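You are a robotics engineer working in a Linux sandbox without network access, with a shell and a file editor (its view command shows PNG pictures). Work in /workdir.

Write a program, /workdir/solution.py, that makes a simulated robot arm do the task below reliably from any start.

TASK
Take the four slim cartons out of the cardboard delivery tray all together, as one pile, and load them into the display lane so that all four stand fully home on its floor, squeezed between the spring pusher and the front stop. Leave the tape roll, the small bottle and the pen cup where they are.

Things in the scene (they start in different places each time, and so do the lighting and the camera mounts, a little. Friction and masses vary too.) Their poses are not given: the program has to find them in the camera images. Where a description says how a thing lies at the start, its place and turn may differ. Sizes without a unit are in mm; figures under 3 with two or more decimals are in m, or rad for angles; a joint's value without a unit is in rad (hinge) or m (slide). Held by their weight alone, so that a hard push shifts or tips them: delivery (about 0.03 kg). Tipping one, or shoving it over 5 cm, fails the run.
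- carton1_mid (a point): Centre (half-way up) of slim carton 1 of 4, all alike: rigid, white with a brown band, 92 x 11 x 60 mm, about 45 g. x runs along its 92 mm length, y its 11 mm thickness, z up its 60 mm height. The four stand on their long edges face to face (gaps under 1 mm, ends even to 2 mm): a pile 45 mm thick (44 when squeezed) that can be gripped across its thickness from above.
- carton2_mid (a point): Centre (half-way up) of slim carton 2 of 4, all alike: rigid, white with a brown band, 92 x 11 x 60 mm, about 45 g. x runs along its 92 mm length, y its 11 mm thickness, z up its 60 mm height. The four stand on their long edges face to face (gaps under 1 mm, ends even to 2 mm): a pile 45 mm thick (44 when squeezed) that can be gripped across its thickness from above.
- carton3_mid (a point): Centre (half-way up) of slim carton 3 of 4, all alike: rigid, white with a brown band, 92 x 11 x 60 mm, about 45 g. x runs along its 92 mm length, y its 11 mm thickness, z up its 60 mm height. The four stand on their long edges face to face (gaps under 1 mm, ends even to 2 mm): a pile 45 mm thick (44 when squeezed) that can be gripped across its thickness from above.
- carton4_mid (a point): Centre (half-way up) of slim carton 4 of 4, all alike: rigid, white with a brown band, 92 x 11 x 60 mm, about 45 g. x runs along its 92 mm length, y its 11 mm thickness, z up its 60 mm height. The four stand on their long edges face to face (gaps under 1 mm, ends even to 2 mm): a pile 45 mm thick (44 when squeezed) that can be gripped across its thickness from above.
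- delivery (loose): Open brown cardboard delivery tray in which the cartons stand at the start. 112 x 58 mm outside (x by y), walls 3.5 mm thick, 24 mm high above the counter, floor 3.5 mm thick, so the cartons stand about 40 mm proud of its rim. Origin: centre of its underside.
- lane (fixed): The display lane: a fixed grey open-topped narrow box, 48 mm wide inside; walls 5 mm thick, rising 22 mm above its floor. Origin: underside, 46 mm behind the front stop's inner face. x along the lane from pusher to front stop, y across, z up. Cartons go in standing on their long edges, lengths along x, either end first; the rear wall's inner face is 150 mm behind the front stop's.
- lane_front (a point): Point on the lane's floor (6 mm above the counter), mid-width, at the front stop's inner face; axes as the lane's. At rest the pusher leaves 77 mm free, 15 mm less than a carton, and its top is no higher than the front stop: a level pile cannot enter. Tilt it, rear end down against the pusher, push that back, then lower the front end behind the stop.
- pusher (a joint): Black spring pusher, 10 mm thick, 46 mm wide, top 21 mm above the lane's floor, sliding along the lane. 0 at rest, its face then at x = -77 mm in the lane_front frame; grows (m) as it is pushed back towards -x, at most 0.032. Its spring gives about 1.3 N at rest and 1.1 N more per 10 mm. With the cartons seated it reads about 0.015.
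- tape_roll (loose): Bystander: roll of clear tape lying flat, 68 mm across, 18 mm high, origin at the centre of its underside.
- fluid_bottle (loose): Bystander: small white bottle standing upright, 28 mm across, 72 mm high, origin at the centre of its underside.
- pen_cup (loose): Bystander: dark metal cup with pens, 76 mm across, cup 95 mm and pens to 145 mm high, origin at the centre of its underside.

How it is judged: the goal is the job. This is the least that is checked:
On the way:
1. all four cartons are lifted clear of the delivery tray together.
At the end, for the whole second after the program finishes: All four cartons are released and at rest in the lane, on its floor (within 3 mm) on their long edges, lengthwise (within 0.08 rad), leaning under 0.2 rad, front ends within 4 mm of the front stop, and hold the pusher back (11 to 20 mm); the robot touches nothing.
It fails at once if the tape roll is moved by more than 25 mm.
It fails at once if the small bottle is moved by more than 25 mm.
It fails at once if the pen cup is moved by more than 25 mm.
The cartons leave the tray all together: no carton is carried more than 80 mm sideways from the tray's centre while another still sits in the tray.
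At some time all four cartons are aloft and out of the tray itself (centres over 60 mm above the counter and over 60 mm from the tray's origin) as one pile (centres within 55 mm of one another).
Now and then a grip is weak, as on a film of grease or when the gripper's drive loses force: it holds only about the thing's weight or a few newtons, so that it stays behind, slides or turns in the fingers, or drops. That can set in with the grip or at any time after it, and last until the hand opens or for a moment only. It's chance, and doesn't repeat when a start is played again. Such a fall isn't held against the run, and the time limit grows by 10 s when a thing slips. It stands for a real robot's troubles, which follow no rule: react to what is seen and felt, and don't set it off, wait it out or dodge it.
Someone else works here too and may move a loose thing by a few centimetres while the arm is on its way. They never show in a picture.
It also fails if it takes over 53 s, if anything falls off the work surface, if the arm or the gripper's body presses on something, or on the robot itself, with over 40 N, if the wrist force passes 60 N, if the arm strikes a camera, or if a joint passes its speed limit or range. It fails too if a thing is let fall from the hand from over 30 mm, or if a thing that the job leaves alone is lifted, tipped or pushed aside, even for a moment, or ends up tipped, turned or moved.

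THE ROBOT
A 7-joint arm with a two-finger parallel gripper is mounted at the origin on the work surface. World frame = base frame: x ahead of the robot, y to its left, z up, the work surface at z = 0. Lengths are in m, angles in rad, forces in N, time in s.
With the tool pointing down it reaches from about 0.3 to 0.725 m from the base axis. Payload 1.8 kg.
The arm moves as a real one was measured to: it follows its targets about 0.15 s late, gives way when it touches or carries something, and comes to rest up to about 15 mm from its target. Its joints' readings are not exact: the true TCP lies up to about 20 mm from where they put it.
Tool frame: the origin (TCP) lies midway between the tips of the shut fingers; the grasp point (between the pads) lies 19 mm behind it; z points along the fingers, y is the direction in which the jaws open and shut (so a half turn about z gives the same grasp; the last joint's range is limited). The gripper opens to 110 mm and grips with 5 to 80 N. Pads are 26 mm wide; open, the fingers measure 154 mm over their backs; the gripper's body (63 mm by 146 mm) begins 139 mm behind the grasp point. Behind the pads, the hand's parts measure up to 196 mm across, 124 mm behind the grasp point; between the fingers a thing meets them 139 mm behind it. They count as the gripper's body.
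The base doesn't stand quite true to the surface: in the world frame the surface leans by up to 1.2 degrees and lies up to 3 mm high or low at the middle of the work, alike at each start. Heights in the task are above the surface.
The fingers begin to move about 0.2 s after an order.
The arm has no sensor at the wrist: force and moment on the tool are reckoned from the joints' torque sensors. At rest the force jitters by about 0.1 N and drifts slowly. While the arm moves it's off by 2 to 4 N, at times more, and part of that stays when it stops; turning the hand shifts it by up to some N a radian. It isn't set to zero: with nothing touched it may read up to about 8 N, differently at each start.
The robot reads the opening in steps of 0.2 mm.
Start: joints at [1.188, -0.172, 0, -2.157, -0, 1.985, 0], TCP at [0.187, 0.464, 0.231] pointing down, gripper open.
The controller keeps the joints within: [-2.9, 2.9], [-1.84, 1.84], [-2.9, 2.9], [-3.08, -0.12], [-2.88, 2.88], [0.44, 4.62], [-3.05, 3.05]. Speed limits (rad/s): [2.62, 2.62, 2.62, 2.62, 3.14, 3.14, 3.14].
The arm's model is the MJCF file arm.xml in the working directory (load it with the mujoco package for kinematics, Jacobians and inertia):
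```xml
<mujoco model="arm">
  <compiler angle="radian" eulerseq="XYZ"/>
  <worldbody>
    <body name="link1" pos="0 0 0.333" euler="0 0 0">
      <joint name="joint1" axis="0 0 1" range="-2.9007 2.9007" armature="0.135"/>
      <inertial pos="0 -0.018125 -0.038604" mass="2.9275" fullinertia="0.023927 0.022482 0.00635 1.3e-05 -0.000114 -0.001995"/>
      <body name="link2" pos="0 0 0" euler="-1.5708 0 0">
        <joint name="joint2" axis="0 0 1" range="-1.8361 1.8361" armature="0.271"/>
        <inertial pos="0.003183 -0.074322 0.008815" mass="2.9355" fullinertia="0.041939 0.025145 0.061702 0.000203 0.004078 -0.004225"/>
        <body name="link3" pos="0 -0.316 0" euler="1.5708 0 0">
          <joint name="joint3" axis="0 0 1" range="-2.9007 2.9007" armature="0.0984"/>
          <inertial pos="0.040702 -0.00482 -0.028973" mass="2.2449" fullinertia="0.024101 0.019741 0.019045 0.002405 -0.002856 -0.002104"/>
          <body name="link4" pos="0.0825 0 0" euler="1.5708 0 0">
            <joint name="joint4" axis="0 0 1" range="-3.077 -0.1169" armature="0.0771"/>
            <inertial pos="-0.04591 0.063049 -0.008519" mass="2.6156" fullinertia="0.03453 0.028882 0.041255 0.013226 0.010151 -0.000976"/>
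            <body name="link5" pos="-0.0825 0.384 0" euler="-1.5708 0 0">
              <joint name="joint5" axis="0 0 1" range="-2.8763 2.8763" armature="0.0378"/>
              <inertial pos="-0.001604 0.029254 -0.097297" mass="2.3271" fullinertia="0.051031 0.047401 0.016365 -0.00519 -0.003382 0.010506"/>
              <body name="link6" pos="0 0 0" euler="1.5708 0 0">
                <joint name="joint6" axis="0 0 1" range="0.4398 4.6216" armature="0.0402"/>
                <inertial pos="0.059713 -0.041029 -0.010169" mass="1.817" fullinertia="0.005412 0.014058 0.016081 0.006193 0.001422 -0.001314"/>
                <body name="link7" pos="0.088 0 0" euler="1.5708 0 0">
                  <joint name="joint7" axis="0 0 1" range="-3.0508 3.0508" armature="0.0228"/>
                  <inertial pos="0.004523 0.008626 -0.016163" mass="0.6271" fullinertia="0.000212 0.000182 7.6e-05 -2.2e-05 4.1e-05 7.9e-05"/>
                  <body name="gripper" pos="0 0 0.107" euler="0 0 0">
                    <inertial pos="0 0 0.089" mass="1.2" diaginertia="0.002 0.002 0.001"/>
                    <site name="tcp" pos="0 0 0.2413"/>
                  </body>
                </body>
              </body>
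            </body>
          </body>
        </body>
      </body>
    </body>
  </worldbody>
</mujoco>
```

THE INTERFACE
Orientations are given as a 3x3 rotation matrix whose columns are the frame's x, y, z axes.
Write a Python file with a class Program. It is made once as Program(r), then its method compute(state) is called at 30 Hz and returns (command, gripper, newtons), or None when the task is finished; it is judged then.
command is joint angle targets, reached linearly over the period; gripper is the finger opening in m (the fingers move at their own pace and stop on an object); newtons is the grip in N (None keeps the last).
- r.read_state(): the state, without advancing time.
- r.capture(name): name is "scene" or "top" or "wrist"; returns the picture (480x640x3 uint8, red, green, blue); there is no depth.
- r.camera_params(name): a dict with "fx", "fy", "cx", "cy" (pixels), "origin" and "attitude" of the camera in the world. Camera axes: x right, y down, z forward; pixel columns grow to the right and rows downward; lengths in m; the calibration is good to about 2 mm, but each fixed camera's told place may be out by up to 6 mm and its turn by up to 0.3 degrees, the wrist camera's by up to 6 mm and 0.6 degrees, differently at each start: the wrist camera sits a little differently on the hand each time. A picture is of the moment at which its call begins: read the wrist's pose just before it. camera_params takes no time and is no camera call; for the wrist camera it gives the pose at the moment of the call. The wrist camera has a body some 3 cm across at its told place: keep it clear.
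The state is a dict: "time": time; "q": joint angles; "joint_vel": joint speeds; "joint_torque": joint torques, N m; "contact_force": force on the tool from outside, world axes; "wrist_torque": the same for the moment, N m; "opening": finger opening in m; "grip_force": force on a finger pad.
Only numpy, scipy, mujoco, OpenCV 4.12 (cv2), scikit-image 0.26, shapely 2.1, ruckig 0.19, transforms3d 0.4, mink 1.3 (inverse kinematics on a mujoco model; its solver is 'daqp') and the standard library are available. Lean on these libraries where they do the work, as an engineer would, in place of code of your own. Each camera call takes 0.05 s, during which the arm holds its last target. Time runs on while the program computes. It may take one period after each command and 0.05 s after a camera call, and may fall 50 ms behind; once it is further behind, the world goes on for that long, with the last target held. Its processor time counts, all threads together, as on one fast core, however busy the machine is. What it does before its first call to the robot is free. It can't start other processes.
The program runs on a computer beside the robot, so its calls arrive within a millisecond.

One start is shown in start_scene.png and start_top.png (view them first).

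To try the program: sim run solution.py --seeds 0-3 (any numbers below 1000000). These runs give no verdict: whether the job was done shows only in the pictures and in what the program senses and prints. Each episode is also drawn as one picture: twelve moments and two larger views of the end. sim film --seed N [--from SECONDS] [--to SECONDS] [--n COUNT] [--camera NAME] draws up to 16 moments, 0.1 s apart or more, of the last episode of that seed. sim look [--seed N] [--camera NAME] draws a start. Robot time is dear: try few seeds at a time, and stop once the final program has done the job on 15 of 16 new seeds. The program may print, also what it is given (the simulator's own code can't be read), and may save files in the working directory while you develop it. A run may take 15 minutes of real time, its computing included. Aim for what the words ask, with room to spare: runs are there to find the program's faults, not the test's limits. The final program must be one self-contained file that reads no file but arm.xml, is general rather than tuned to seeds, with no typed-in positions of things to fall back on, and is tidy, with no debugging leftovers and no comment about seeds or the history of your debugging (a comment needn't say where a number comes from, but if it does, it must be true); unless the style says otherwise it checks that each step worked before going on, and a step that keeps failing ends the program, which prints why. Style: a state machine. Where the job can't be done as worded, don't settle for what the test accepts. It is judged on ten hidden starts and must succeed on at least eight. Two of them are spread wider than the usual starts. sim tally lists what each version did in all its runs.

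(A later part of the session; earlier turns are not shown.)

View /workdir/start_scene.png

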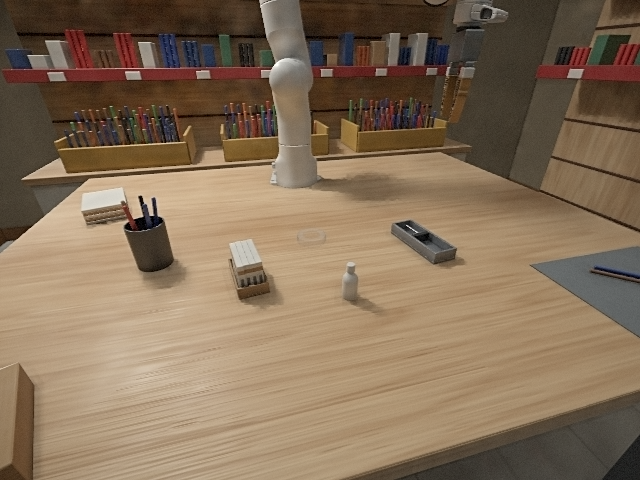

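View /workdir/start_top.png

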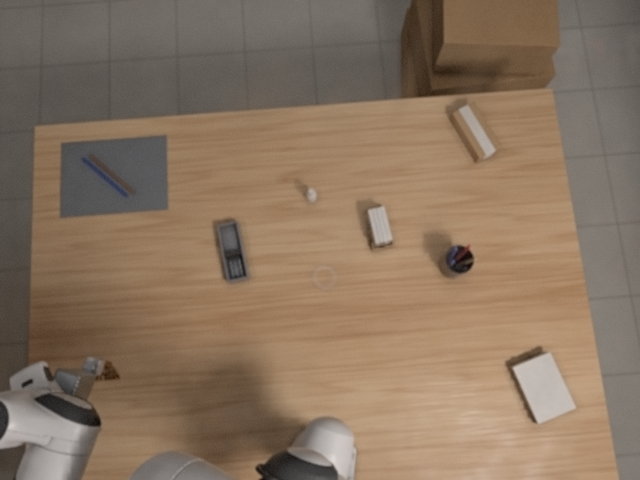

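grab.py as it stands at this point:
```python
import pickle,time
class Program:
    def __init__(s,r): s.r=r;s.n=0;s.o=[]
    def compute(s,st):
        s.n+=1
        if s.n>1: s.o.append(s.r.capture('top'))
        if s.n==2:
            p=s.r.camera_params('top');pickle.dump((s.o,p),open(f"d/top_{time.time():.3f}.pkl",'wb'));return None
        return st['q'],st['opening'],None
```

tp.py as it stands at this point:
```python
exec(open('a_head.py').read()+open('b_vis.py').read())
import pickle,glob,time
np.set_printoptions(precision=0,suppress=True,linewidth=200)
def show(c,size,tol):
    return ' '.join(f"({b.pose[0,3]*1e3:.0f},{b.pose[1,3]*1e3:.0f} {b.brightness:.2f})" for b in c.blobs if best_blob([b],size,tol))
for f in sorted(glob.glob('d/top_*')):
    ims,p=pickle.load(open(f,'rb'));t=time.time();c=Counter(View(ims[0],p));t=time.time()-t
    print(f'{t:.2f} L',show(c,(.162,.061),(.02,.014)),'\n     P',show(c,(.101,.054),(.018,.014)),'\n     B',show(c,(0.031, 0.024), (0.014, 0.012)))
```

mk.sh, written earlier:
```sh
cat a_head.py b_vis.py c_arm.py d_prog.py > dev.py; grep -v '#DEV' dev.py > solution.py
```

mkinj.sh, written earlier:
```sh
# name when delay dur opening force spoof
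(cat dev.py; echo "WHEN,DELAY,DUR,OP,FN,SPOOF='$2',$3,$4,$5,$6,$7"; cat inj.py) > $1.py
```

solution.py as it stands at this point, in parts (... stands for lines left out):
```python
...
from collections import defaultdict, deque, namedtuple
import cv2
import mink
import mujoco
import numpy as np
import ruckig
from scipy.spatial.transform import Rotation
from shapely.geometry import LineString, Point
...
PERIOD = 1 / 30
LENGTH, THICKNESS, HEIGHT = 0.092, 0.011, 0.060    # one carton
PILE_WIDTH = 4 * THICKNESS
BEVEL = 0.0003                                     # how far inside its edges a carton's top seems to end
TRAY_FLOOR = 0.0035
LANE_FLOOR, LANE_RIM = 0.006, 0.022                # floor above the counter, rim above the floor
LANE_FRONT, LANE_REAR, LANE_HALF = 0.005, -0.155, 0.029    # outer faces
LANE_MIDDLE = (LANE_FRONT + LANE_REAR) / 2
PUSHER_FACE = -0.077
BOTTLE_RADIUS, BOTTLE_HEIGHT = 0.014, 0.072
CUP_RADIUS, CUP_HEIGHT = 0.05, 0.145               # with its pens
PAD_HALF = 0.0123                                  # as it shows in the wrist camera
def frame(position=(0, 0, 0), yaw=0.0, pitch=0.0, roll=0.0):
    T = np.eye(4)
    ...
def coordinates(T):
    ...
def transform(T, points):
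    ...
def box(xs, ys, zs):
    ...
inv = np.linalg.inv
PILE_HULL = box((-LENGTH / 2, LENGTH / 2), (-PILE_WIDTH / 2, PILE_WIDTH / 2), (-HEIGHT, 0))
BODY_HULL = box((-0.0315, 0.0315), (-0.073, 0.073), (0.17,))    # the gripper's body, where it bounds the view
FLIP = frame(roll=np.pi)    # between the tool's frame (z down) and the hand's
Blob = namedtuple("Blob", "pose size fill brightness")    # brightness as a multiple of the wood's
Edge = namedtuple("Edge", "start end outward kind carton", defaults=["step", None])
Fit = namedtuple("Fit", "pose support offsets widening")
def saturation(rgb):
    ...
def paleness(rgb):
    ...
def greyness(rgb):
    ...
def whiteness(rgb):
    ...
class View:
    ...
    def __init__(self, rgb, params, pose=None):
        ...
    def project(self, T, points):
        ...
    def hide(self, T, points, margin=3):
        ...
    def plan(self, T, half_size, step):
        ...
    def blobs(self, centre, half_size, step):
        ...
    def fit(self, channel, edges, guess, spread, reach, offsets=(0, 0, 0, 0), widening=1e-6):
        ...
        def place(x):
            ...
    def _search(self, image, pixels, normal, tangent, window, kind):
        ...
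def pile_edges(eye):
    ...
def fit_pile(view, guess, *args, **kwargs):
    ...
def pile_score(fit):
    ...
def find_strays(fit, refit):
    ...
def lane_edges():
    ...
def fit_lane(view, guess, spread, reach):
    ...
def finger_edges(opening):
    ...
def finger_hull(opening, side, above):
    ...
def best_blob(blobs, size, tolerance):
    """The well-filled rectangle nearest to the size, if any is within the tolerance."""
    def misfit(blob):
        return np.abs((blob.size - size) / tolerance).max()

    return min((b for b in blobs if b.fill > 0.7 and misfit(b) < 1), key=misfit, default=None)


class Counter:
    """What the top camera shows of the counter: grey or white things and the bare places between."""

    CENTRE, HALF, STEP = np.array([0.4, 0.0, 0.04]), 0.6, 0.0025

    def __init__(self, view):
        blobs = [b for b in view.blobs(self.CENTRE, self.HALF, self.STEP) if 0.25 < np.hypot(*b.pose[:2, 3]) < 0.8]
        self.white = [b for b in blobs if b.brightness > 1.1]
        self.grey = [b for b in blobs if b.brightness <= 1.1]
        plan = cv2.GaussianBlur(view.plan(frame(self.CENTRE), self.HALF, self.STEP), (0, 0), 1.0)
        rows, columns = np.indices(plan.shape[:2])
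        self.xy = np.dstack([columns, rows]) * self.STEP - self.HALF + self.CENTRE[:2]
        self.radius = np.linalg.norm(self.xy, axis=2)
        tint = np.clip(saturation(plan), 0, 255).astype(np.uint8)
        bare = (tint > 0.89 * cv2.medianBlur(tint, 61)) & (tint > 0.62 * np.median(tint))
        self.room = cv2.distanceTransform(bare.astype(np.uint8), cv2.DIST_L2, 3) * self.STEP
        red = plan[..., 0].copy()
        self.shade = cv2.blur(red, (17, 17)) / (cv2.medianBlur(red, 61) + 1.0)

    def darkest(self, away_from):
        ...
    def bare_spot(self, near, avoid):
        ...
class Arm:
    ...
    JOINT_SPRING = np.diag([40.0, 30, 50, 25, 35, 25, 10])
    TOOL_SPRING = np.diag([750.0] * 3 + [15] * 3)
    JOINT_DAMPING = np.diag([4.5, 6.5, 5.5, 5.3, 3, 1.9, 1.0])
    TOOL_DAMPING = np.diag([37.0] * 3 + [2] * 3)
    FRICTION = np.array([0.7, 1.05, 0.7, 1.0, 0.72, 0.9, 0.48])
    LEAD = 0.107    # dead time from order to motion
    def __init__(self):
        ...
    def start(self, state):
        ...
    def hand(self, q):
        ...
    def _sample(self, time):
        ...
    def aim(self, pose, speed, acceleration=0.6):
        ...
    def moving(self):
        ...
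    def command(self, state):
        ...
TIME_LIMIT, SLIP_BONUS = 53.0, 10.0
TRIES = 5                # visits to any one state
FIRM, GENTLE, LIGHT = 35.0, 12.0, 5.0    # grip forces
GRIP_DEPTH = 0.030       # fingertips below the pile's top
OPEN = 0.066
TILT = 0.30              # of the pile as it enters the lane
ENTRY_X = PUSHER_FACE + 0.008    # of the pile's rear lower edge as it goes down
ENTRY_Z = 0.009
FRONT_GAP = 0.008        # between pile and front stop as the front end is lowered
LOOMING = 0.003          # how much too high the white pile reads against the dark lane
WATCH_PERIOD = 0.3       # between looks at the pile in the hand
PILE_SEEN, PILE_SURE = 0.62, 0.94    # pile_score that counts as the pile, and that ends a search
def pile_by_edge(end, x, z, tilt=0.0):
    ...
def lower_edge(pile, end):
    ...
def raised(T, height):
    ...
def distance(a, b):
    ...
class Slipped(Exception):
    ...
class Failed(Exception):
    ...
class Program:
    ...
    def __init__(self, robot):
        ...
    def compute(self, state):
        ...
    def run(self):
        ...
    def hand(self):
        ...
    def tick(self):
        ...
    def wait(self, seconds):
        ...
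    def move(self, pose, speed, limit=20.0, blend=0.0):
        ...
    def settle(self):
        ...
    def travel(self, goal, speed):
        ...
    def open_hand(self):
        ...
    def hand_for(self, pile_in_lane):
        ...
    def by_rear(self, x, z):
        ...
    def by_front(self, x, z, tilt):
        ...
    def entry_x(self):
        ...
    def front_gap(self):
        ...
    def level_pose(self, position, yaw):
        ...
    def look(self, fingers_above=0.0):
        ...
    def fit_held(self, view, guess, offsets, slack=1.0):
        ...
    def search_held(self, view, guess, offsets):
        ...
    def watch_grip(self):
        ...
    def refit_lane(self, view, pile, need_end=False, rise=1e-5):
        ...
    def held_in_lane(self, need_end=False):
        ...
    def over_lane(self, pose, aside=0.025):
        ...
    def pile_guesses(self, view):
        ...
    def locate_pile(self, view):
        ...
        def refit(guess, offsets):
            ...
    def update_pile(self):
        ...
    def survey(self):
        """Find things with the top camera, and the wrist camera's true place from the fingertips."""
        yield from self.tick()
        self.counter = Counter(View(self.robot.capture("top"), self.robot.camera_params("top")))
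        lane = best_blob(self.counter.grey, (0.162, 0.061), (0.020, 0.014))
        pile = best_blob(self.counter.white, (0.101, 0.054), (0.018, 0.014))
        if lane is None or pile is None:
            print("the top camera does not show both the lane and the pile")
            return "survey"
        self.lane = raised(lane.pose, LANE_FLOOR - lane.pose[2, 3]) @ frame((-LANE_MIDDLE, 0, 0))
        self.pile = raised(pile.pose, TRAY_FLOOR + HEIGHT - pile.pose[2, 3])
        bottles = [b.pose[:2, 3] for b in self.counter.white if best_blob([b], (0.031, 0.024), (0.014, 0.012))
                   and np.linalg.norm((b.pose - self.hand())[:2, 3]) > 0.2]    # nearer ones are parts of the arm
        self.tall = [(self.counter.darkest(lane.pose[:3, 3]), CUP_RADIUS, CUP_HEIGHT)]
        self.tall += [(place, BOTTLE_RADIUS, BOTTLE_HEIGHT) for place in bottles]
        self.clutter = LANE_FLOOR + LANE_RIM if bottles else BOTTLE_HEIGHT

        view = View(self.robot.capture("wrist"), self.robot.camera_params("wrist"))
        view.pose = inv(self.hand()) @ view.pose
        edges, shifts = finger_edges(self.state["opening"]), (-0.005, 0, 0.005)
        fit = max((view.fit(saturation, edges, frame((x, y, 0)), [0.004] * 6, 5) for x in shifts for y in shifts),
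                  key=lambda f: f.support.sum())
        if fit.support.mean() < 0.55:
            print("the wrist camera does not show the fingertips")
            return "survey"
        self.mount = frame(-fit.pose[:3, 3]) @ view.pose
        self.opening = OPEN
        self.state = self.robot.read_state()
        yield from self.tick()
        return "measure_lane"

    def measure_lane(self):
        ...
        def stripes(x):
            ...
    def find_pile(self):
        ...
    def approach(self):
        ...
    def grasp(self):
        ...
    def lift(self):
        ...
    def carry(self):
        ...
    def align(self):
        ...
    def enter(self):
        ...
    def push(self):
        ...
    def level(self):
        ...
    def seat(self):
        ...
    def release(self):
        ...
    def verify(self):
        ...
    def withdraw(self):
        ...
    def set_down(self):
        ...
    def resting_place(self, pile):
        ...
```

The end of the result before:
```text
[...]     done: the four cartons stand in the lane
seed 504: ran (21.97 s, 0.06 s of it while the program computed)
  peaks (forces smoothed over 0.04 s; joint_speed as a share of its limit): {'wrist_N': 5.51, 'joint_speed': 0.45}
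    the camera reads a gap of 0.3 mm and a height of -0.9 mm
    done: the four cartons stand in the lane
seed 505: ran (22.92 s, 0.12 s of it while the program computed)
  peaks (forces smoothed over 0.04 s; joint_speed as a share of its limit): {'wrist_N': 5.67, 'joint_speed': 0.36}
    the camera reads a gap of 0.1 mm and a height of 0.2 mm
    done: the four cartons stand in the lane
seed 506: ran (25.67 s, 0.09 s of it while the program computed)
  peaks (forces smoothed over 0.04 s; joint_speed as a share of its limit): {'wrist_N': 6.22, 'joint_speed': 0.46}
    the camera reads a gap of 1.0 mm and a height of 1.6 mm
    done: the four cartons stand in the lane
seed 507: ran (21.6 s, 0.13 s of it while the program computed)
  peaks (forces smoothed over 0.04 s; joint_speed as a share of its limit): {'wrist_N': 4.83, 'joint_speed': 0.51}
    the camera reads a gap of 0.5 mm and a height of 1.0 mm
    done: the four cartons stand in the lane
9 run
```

```bash
cd /workdir && sim run solution.py --seeds 508-515 | grep -v "printed"; sim tally | tail -4; cat mkinj.sh inj.py; tail -22 f2.py
```

```text
seed 508: ran (23.19 s, 0.29 s of it while the program computed)
  peaks (forces smoothed over 0.04 s; joint_speed as a share of its limit): {'wrist_N': 6.6, 'joint_speed': 0.4}
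    the camera reads a gap of 0.4 mm and a height of 0.1 mm
    done: the four cartons stand in the lane
seed 509: ran (21.06 s, 0.16 s of it while the program computed)
  peaks (forces smoothed over 0.04 s; joint_speed as a share of its limit): {'wrist_N': 4.78, 'joint_speed': 0.42}
    the camera reads a gap of 0.0 mm and a height of -0.7 mm
    done: the four cartons stand in the lane
seed 510: ran (22.16 s, 0.16 s of it while the program computed)
  peaks (forces smoothed over 0.04 s; joint_speed as a share of its limit): {'wrist_N': 7.14, 'joint_speed': 0.45}
    the camera reads a gap of 0.3 mm and a height of -0.2 mm
    done: the four cartons stand in the lane
seed 511: ran (23.82 s, 0.16 s of it while the program computed)
  peaks (forces smoothed over 0.04 s; joint_speed as a share of its limit): {'wrist_N': 7.26, 'joint_speed': 0.65}
    the camera reads a gap of -0.1 mm and a height of 0.4 mm
    done: the four cartons stand in the lane
seed 512: ran (23.33 s, 0.05 s of it while the program computed)
  peaks (forces smoothed over 0.04 s; joint_speed as a share of its limit): {'wrist_N': 6.01, 'joint_speed': 0.5}
    the camera reads a gap of 0.0 mm and a height of 0.1 mm
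    done: the four cartons stand in the lane
seed 513: ran (1.72 s)
  peaks (forces smoothed over 0.04 s; joint_speed as a share of its limit): {'wrist_N': 0.08, 'joint_speed': 0.0}
    the top camera does not show both the lane and the pile
    the top camera does not show both the lane and the pile
    the top camera does not show both the lane and the pile
    the top camera does not show both the lane and the pile
    the top camera does not show both the lane and the pile
    stopped in survey: this step keeps failing
seed 514: ran (23.62 s)
  peaks (forces smoothed over 0.04 s; joint_speed as a share of its limit): {'wrist_N': 5.2, 'joint_speed': 0.46}
    the camera reads a gap of 0.1 mm and a height of -1.3 mm
    done: the four cartons stand in the lane
seed 515: ran (23.6 s)
  peaks (forces smoothed over 0.04 s; joint_speed as a share of its limit): {'wrist_N': 5.6, 'joint_speed': 0.45}
    the camera reads a gap of 0.7 mm and a height of 1.0 mm
    done: the four cartons stand in the lane
seed 508 drawn, picture: /workdir/pics/film_116_508.png
seed 509 drawn, picture: /workdir/pics/film_116_509.png
seed 510 drawn, picture: /workdir/pics/film_116_510.png
seed 511 drawn, picture: /workdir/pics/film_116_511.png
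seed 512 drawn, picture: /workdir/pics/film_116_512.png
seed 513 drawn, picture: /workdir/pics/film_116_513.png
seed 514 drawn, picture: /workdir/pics/film_116_514.png
seed 515 drawn, picture: /workdir/pics/film_116_515.png
8 run
version 31, solution.py: 8 runs, on seeds 300-307; peak wrist force 7 N, highest fall 1 mm, largest shift of a thing to be left alone 1 mm
version 32, grab.py: 1 runs, on seeds 300; peak wrist force 0 N, highest fall 0 mm, largest shift of a thing to be left alone 0 mm
version 33, grab.py: 16 runs, on seeds 400-415; peak wrist force 0 N, highest fall 0 mm, largest shift of a thing to be left alone 0 mm
version 34, solution.py as it stands: 17 runs, on seeds 300,500-515; peak wrist force 7 N, highest fall 4 mm, largest shift of a thing to be left alone 2 mm
# name when delay dur opening force spoof
(cat dev.py; echo "WHEN,DELAY,DUR,OP,FN,SPOOF='$2',$3,$4,$5,$6,$7"; cat inj.py) > $1.py

Base=Program
class Program(Base):
    t0=None;over=False
    def spoof(s,st):
        if s.t0 is not None and not s.over and SPOOF and st['time']>s.t0+DELAY: st=dict(st,grip_force=50.,opening=min(st['opening'],.0417) if st['opening']<.05 else st['opening'])
        return st
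    def __init__(s,r):
        class R:
            def read_state(_): return s.spoof(r.read_state())
            def capture(_,n): return r.capture(n)
            def camera_params(_,n): return r.camera_params(n)
        super().__init__(R())
    def compute(s,st): return super().compute(s.spoof(st))
    def fault(s):
        t=s.state['time']
        if s.t0 is None and s.name==WHEN: s.t0=t;print('INJECT at',t+DELAY)
        if s.t0 is not None and t>s.t0+DELAY and not s.over:
            if s.opening>.05 and t>s.t0+DELAY+.3: s.over=True
            elif t<s.t0+DELAY+DUR: return (OP,FN)
        return s.opening,s.grip_force
WHEN,DELAY,DUR,OP,FN,SPOOF='carry',1.2,99,0,5,0

Base=Program
class Program(Base):
    t0=None;over=False
    def spoof(s,st):
        if s.t0 is not None and not s.over and SPOOF and st['time']>s.t0+DELAY: st=dict(st,grip_force=50.,opening=min(st['opening'],.0417) if st['opening']<.05 else st['opening'])
        return st
    def __init__(s,r):
        class R:
            def read_state(_): return s.spoof(r.read_state())
            def capture(_,n): return r.capture(n)
            def camera_params(_,n): return r.camera_params(n)
        super().__init__(R())
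    def compute(s,st): return super().compute(s.spoof(st))
    def fault(s):
        t=s.state['time']
        if s.t0 is None and s.name==WHEN: s.t0=t;print('INJECT at',t+DELAY)
        if s.t0 is not None and t>s.t0+DELAY and not s.over:
            if s.opening>.05 and t>s.t0+DELAY+.3: s.over=True
            elif t<s.t0+DELAY+DUR: return (OP,FN)
        return s.opening,s.grip_force
```

```bash
cd /workdir && sim run grab.py --seeds 513 | tail -1; cat > tp2.py <<'E'
exec(open('a_head.py').read()+open('b_vis.py').read())
import pickle,glob
np.set_printoptions(precision=1,suppress=True,linewidth=200)
ims,p=pickle.load(open(sorted(glob.glob('d/top_*'))[-1],'rb'));im=ims[0]
c=Counter(View(im,p))
for b in c.white+c.grey: print(b.pose[:2,3]*1e3,b.size*1e3,round(b.fill,2),round(b.brightness,2))
v=View(im,p);pl=v.plan(frame(c.CENTRE),c.HALF,c.STEP);t=saturation(cv2.GaussianBlur(pl,(0,0),1.));print(np.median(t));t=t/np.median(t)
g=np.dstack([(t<.62)*255,(t<.45)*255,(t<.76)*255]).astype('u1')
cv2.imwrite('m.png',cv2.resize(np.hstack([pl[40:460,100:420,::-1],g[40:460,100:420]]),None,fx=2.5,fy=2.5))
E
python tp2.py
```

View /workdir/m.png

```text
1 run
[543.1 322.8] [170.2  71.4] 0.92 1.19
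[686.2  36.3] [35. 25.] 0.82 1.38
[ 650.8 -188.2] [107.4  63.8] 0.9 1.61
[ 120.4 -571.4] [162.  108.8] 0.74 1.45
[541.3 321.6] [165.4  66.1] 0.92 1.17
[686.2  35. ] [25.  17.5] 0.88 1.37
[ 650.4 -189.1] [103.2  58.7] 0.9 1.61
[ 120.1 -572.7] [158.6 105. ] 0.74 1.45
[539.8 321. ] [158.3  59.2] 0.92 1.15
[ 650.3 -189.6] [97.3 52.5] 0.9 1.62
[ 119.9 -573.3] [154.3 100.7] 0.74 1.45
[ 48.8 562.5] [500.   77.5] 0.69 1.06
[ 557.6 -473. ] [67.5 59.8] 0.71 0.36
[ 47.5 563.8] [497.5  75. ] 0.66 1.07
[ 560.2 -474.6] [60.1 55.3] 0.7 0.36
[257.2 577.8] [94.8 39.2] 0.55 1.09
[  5.  566.2] [412.5  70. ] 0.68 0.96
[ 559.7 -474.6] [56.4 52. ] 0.66 0.36
41.350212
```

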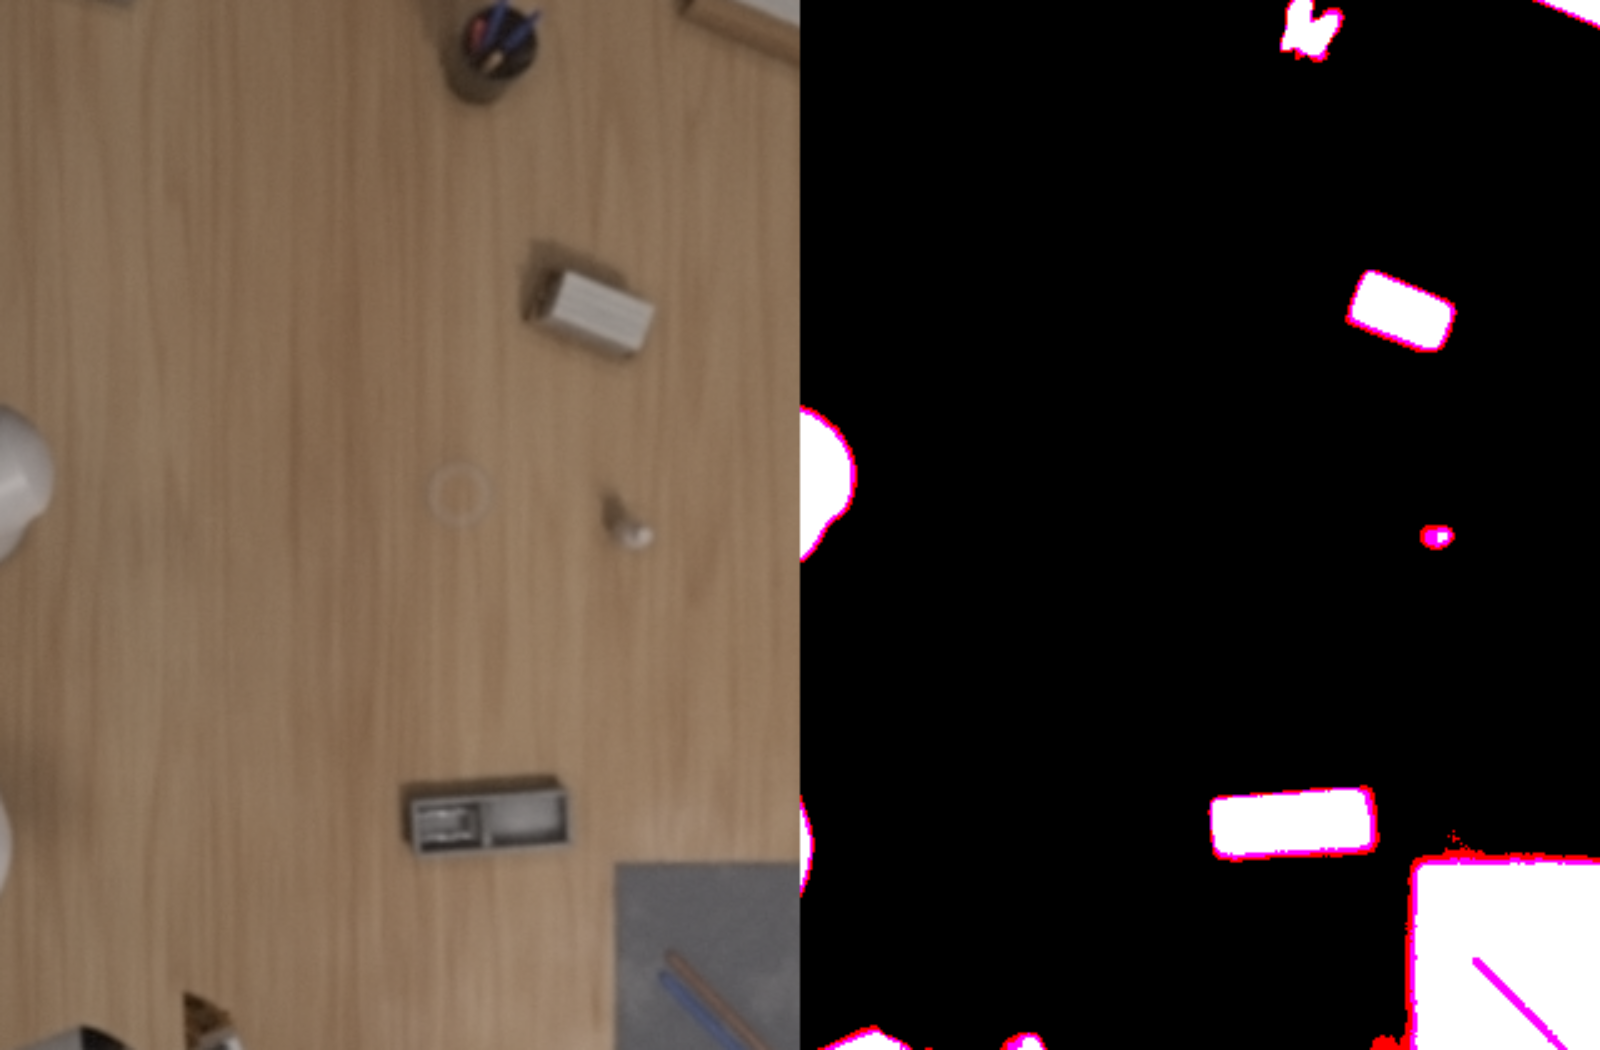

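```bash
cd /workdir && python - <<'E'
p='b_vis.py';s=open(p).read()
s=s.replace('''        blobs = [b for b in view.blobs(self.CENTRE, self.HALF, self.STEP) if 0.25 < np.hypot(*b.pose[:2, 3]) < 0.8]
        self.white = [b for b in blobs if b.brightness > 1.1]
        self.grey = [b for b in blobs if b.brightness <= 1.1]
''','''        blobs = [b for b in view.blobs(self.CENTRE, self.HALF, self.STEP) if 0.25 < np.hypot(*b.pose[:2, 3]) < 0.8]
        self.lane = best_blob(blobs, (0.162, 0.061), (0.020, 0.014))
        self.white = [b for b in blobs if b.brightness > 1.1
                      and self.lane and np.linalg.norm((b.pose - self.lane.pose)[:2, 3]) > 0.06]
''').replace("grey or white things and the bare places between","the lane, white things and the bare places between")
open(p,'w').write(s)
p='d_prog.py';s=open(p).read()
s=s.replace('''        lane = best_blob(self.counter.grey, (0.162, 0.061), (0.020, 0.014))
        pile = best_blob(self.counter.white, (0.101, 0.054), (0.018, 0.014))
''','''        lane, pile = self.counter.lane, best_blob(self.counter.white, (0.101, 0.054), (0.018, 0.014))
''')
open(p,'w').write(s)
E
sh mk.sh; awk 'length>120' solution.py; cat > tp.py <<'E'
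exec(open('a_head.py').read()+open('b_vis.py').read())
import pickle,glob
np.set_printoptions(precision=0,suppress=True,linewidth=200)
for f in sorted(glob.glob('d/top_*')):
    ims,p=pickle.load(open(f,'rb'));c=Counter(View(ims[0],p));q=best_blob(c.white,(.101,.054),(.018,.014))
    print(c.lane.pose[:2,3]*1e3,c.lane.size*1e3,q.pose[:2,3]*1e3,q.size*1e3,round(q.brightness,2),sum(bool(best_blob([b],(.031,.024),(.014,.012))) for b in c.white),c.darkest(c.lane.pose[:3,3])*1e3)
E
python tp.py; sh mkinj.sh f2 carry 1.2 99 0 5 0; sim run f2.py --seeds 513 | grep -E "seed|peaks|slip|INJECT|done|stopped|camera|locate|not " | cut -c1-150
```

```text
[451. 242.] [163.  63.] [ 581. -173.] [104.  57.] 1.54 4 [ 378. -452.]
[566. 154.] [163.  62.] [ 442. -146.] [103.  55.] 1.64 3 [ 465. -455.]
[ 549. -132.] [161.  63.] [484.  84.] [101.  55.] 1.61 3 [ 540. -450.]
[593. 146.] [160.  61.] [ 431. -200.] [100.  52.] 1.6 3 [ 495. -400.]
[590. 229.] [159.  62.] [ 452. -135.] [103.  55.] 1.65 2 [ 545. -448.]
[418. 244.] [163.  62.] [ 634. -206.] [106.  55.] 1.57 3 [ 493. -448.]
[ 400. -120.] [158.  60.] [575. 161.] [103.  50.] 1.78 4 [ 465. -502.]
[ 600. -141.] [162.  60.] [544. 169.] [104.  54.] 1.48 2 [ 462. -418.]
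[ 478. -332.] [162.  62.] [537. 191.] [105.  55.] 1.84 2 [ 460. -465.]
[ 412. -111.] [159.  59.] [469. 180.] [102.  54.] 1.54 5 [ 470. -528.]
[ 444. -158.] [161.  61.] [645. 180.] [102.  54.] 1.65 2 [ 518. -445.]
[ 479. -139.] [161.  64.] [531. 286.] [100.  55.] 1.66 2 [ 505. -410.]
[496. 149.] [157.  59.] [484. -84.] [105.  53.] 1.51 3 [ 428. -470.]
[ 511. -157.] [165.  63.] [623. 187.] [96. 52.] 1.49 2 [ 548. -470.]
[426. -66.] [160.  60.] [472. 217.] [104.  56.] 1.83 3 [ 520. -475.]
[596. -90.] [165.  61.] [443. 213.] [100.  53.] 1.72 3 [ 445. -402.]
[ 491. -127.] [162.  59.] [525. 230.] [103.  53.] 1.58 3 [ 423. -460.]
[540. 321.] [158.  59.] [ 650. -190.] [97. 53.] 1.62 2 [ 558. -465.]
seed 513: stopped at 12.14 s: the force at the wrist passed 60 N (12.14 s, 0.12 s of it while the program computed)
  peaks (forces smoothed over 0.04 s; joint_speed as a share of its limit): {'wrist_N': 74.49, 'joint_speed': 0.65}
    4.55 find_pile locate [ 1.2 -7.8  5.9] 1.0 0.014 [ 651.5 -197.4   78.   380.1  -26.3   -1.7] [1. 1. 1. 1. 1. 1. 1. 1. 1. 1. 1. 1. 1.] [-0.7 -0.1  
    5.87 approach locate [-1.1  0.6 -2.9] 1.0 0.021 [ 650.4 -196.8   75.   380.2  -27.6   -1.4] [1. 1. 1. 1. 1. 1. 1. 1. 1. 1. 1. 1. 1.] [-0.9 -0.1  0
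    INJECT at 10.0167
    slip during carry: the grip has lost its force
seed 513 drawn, picture: /workdir/pics/film_118_513.png
```

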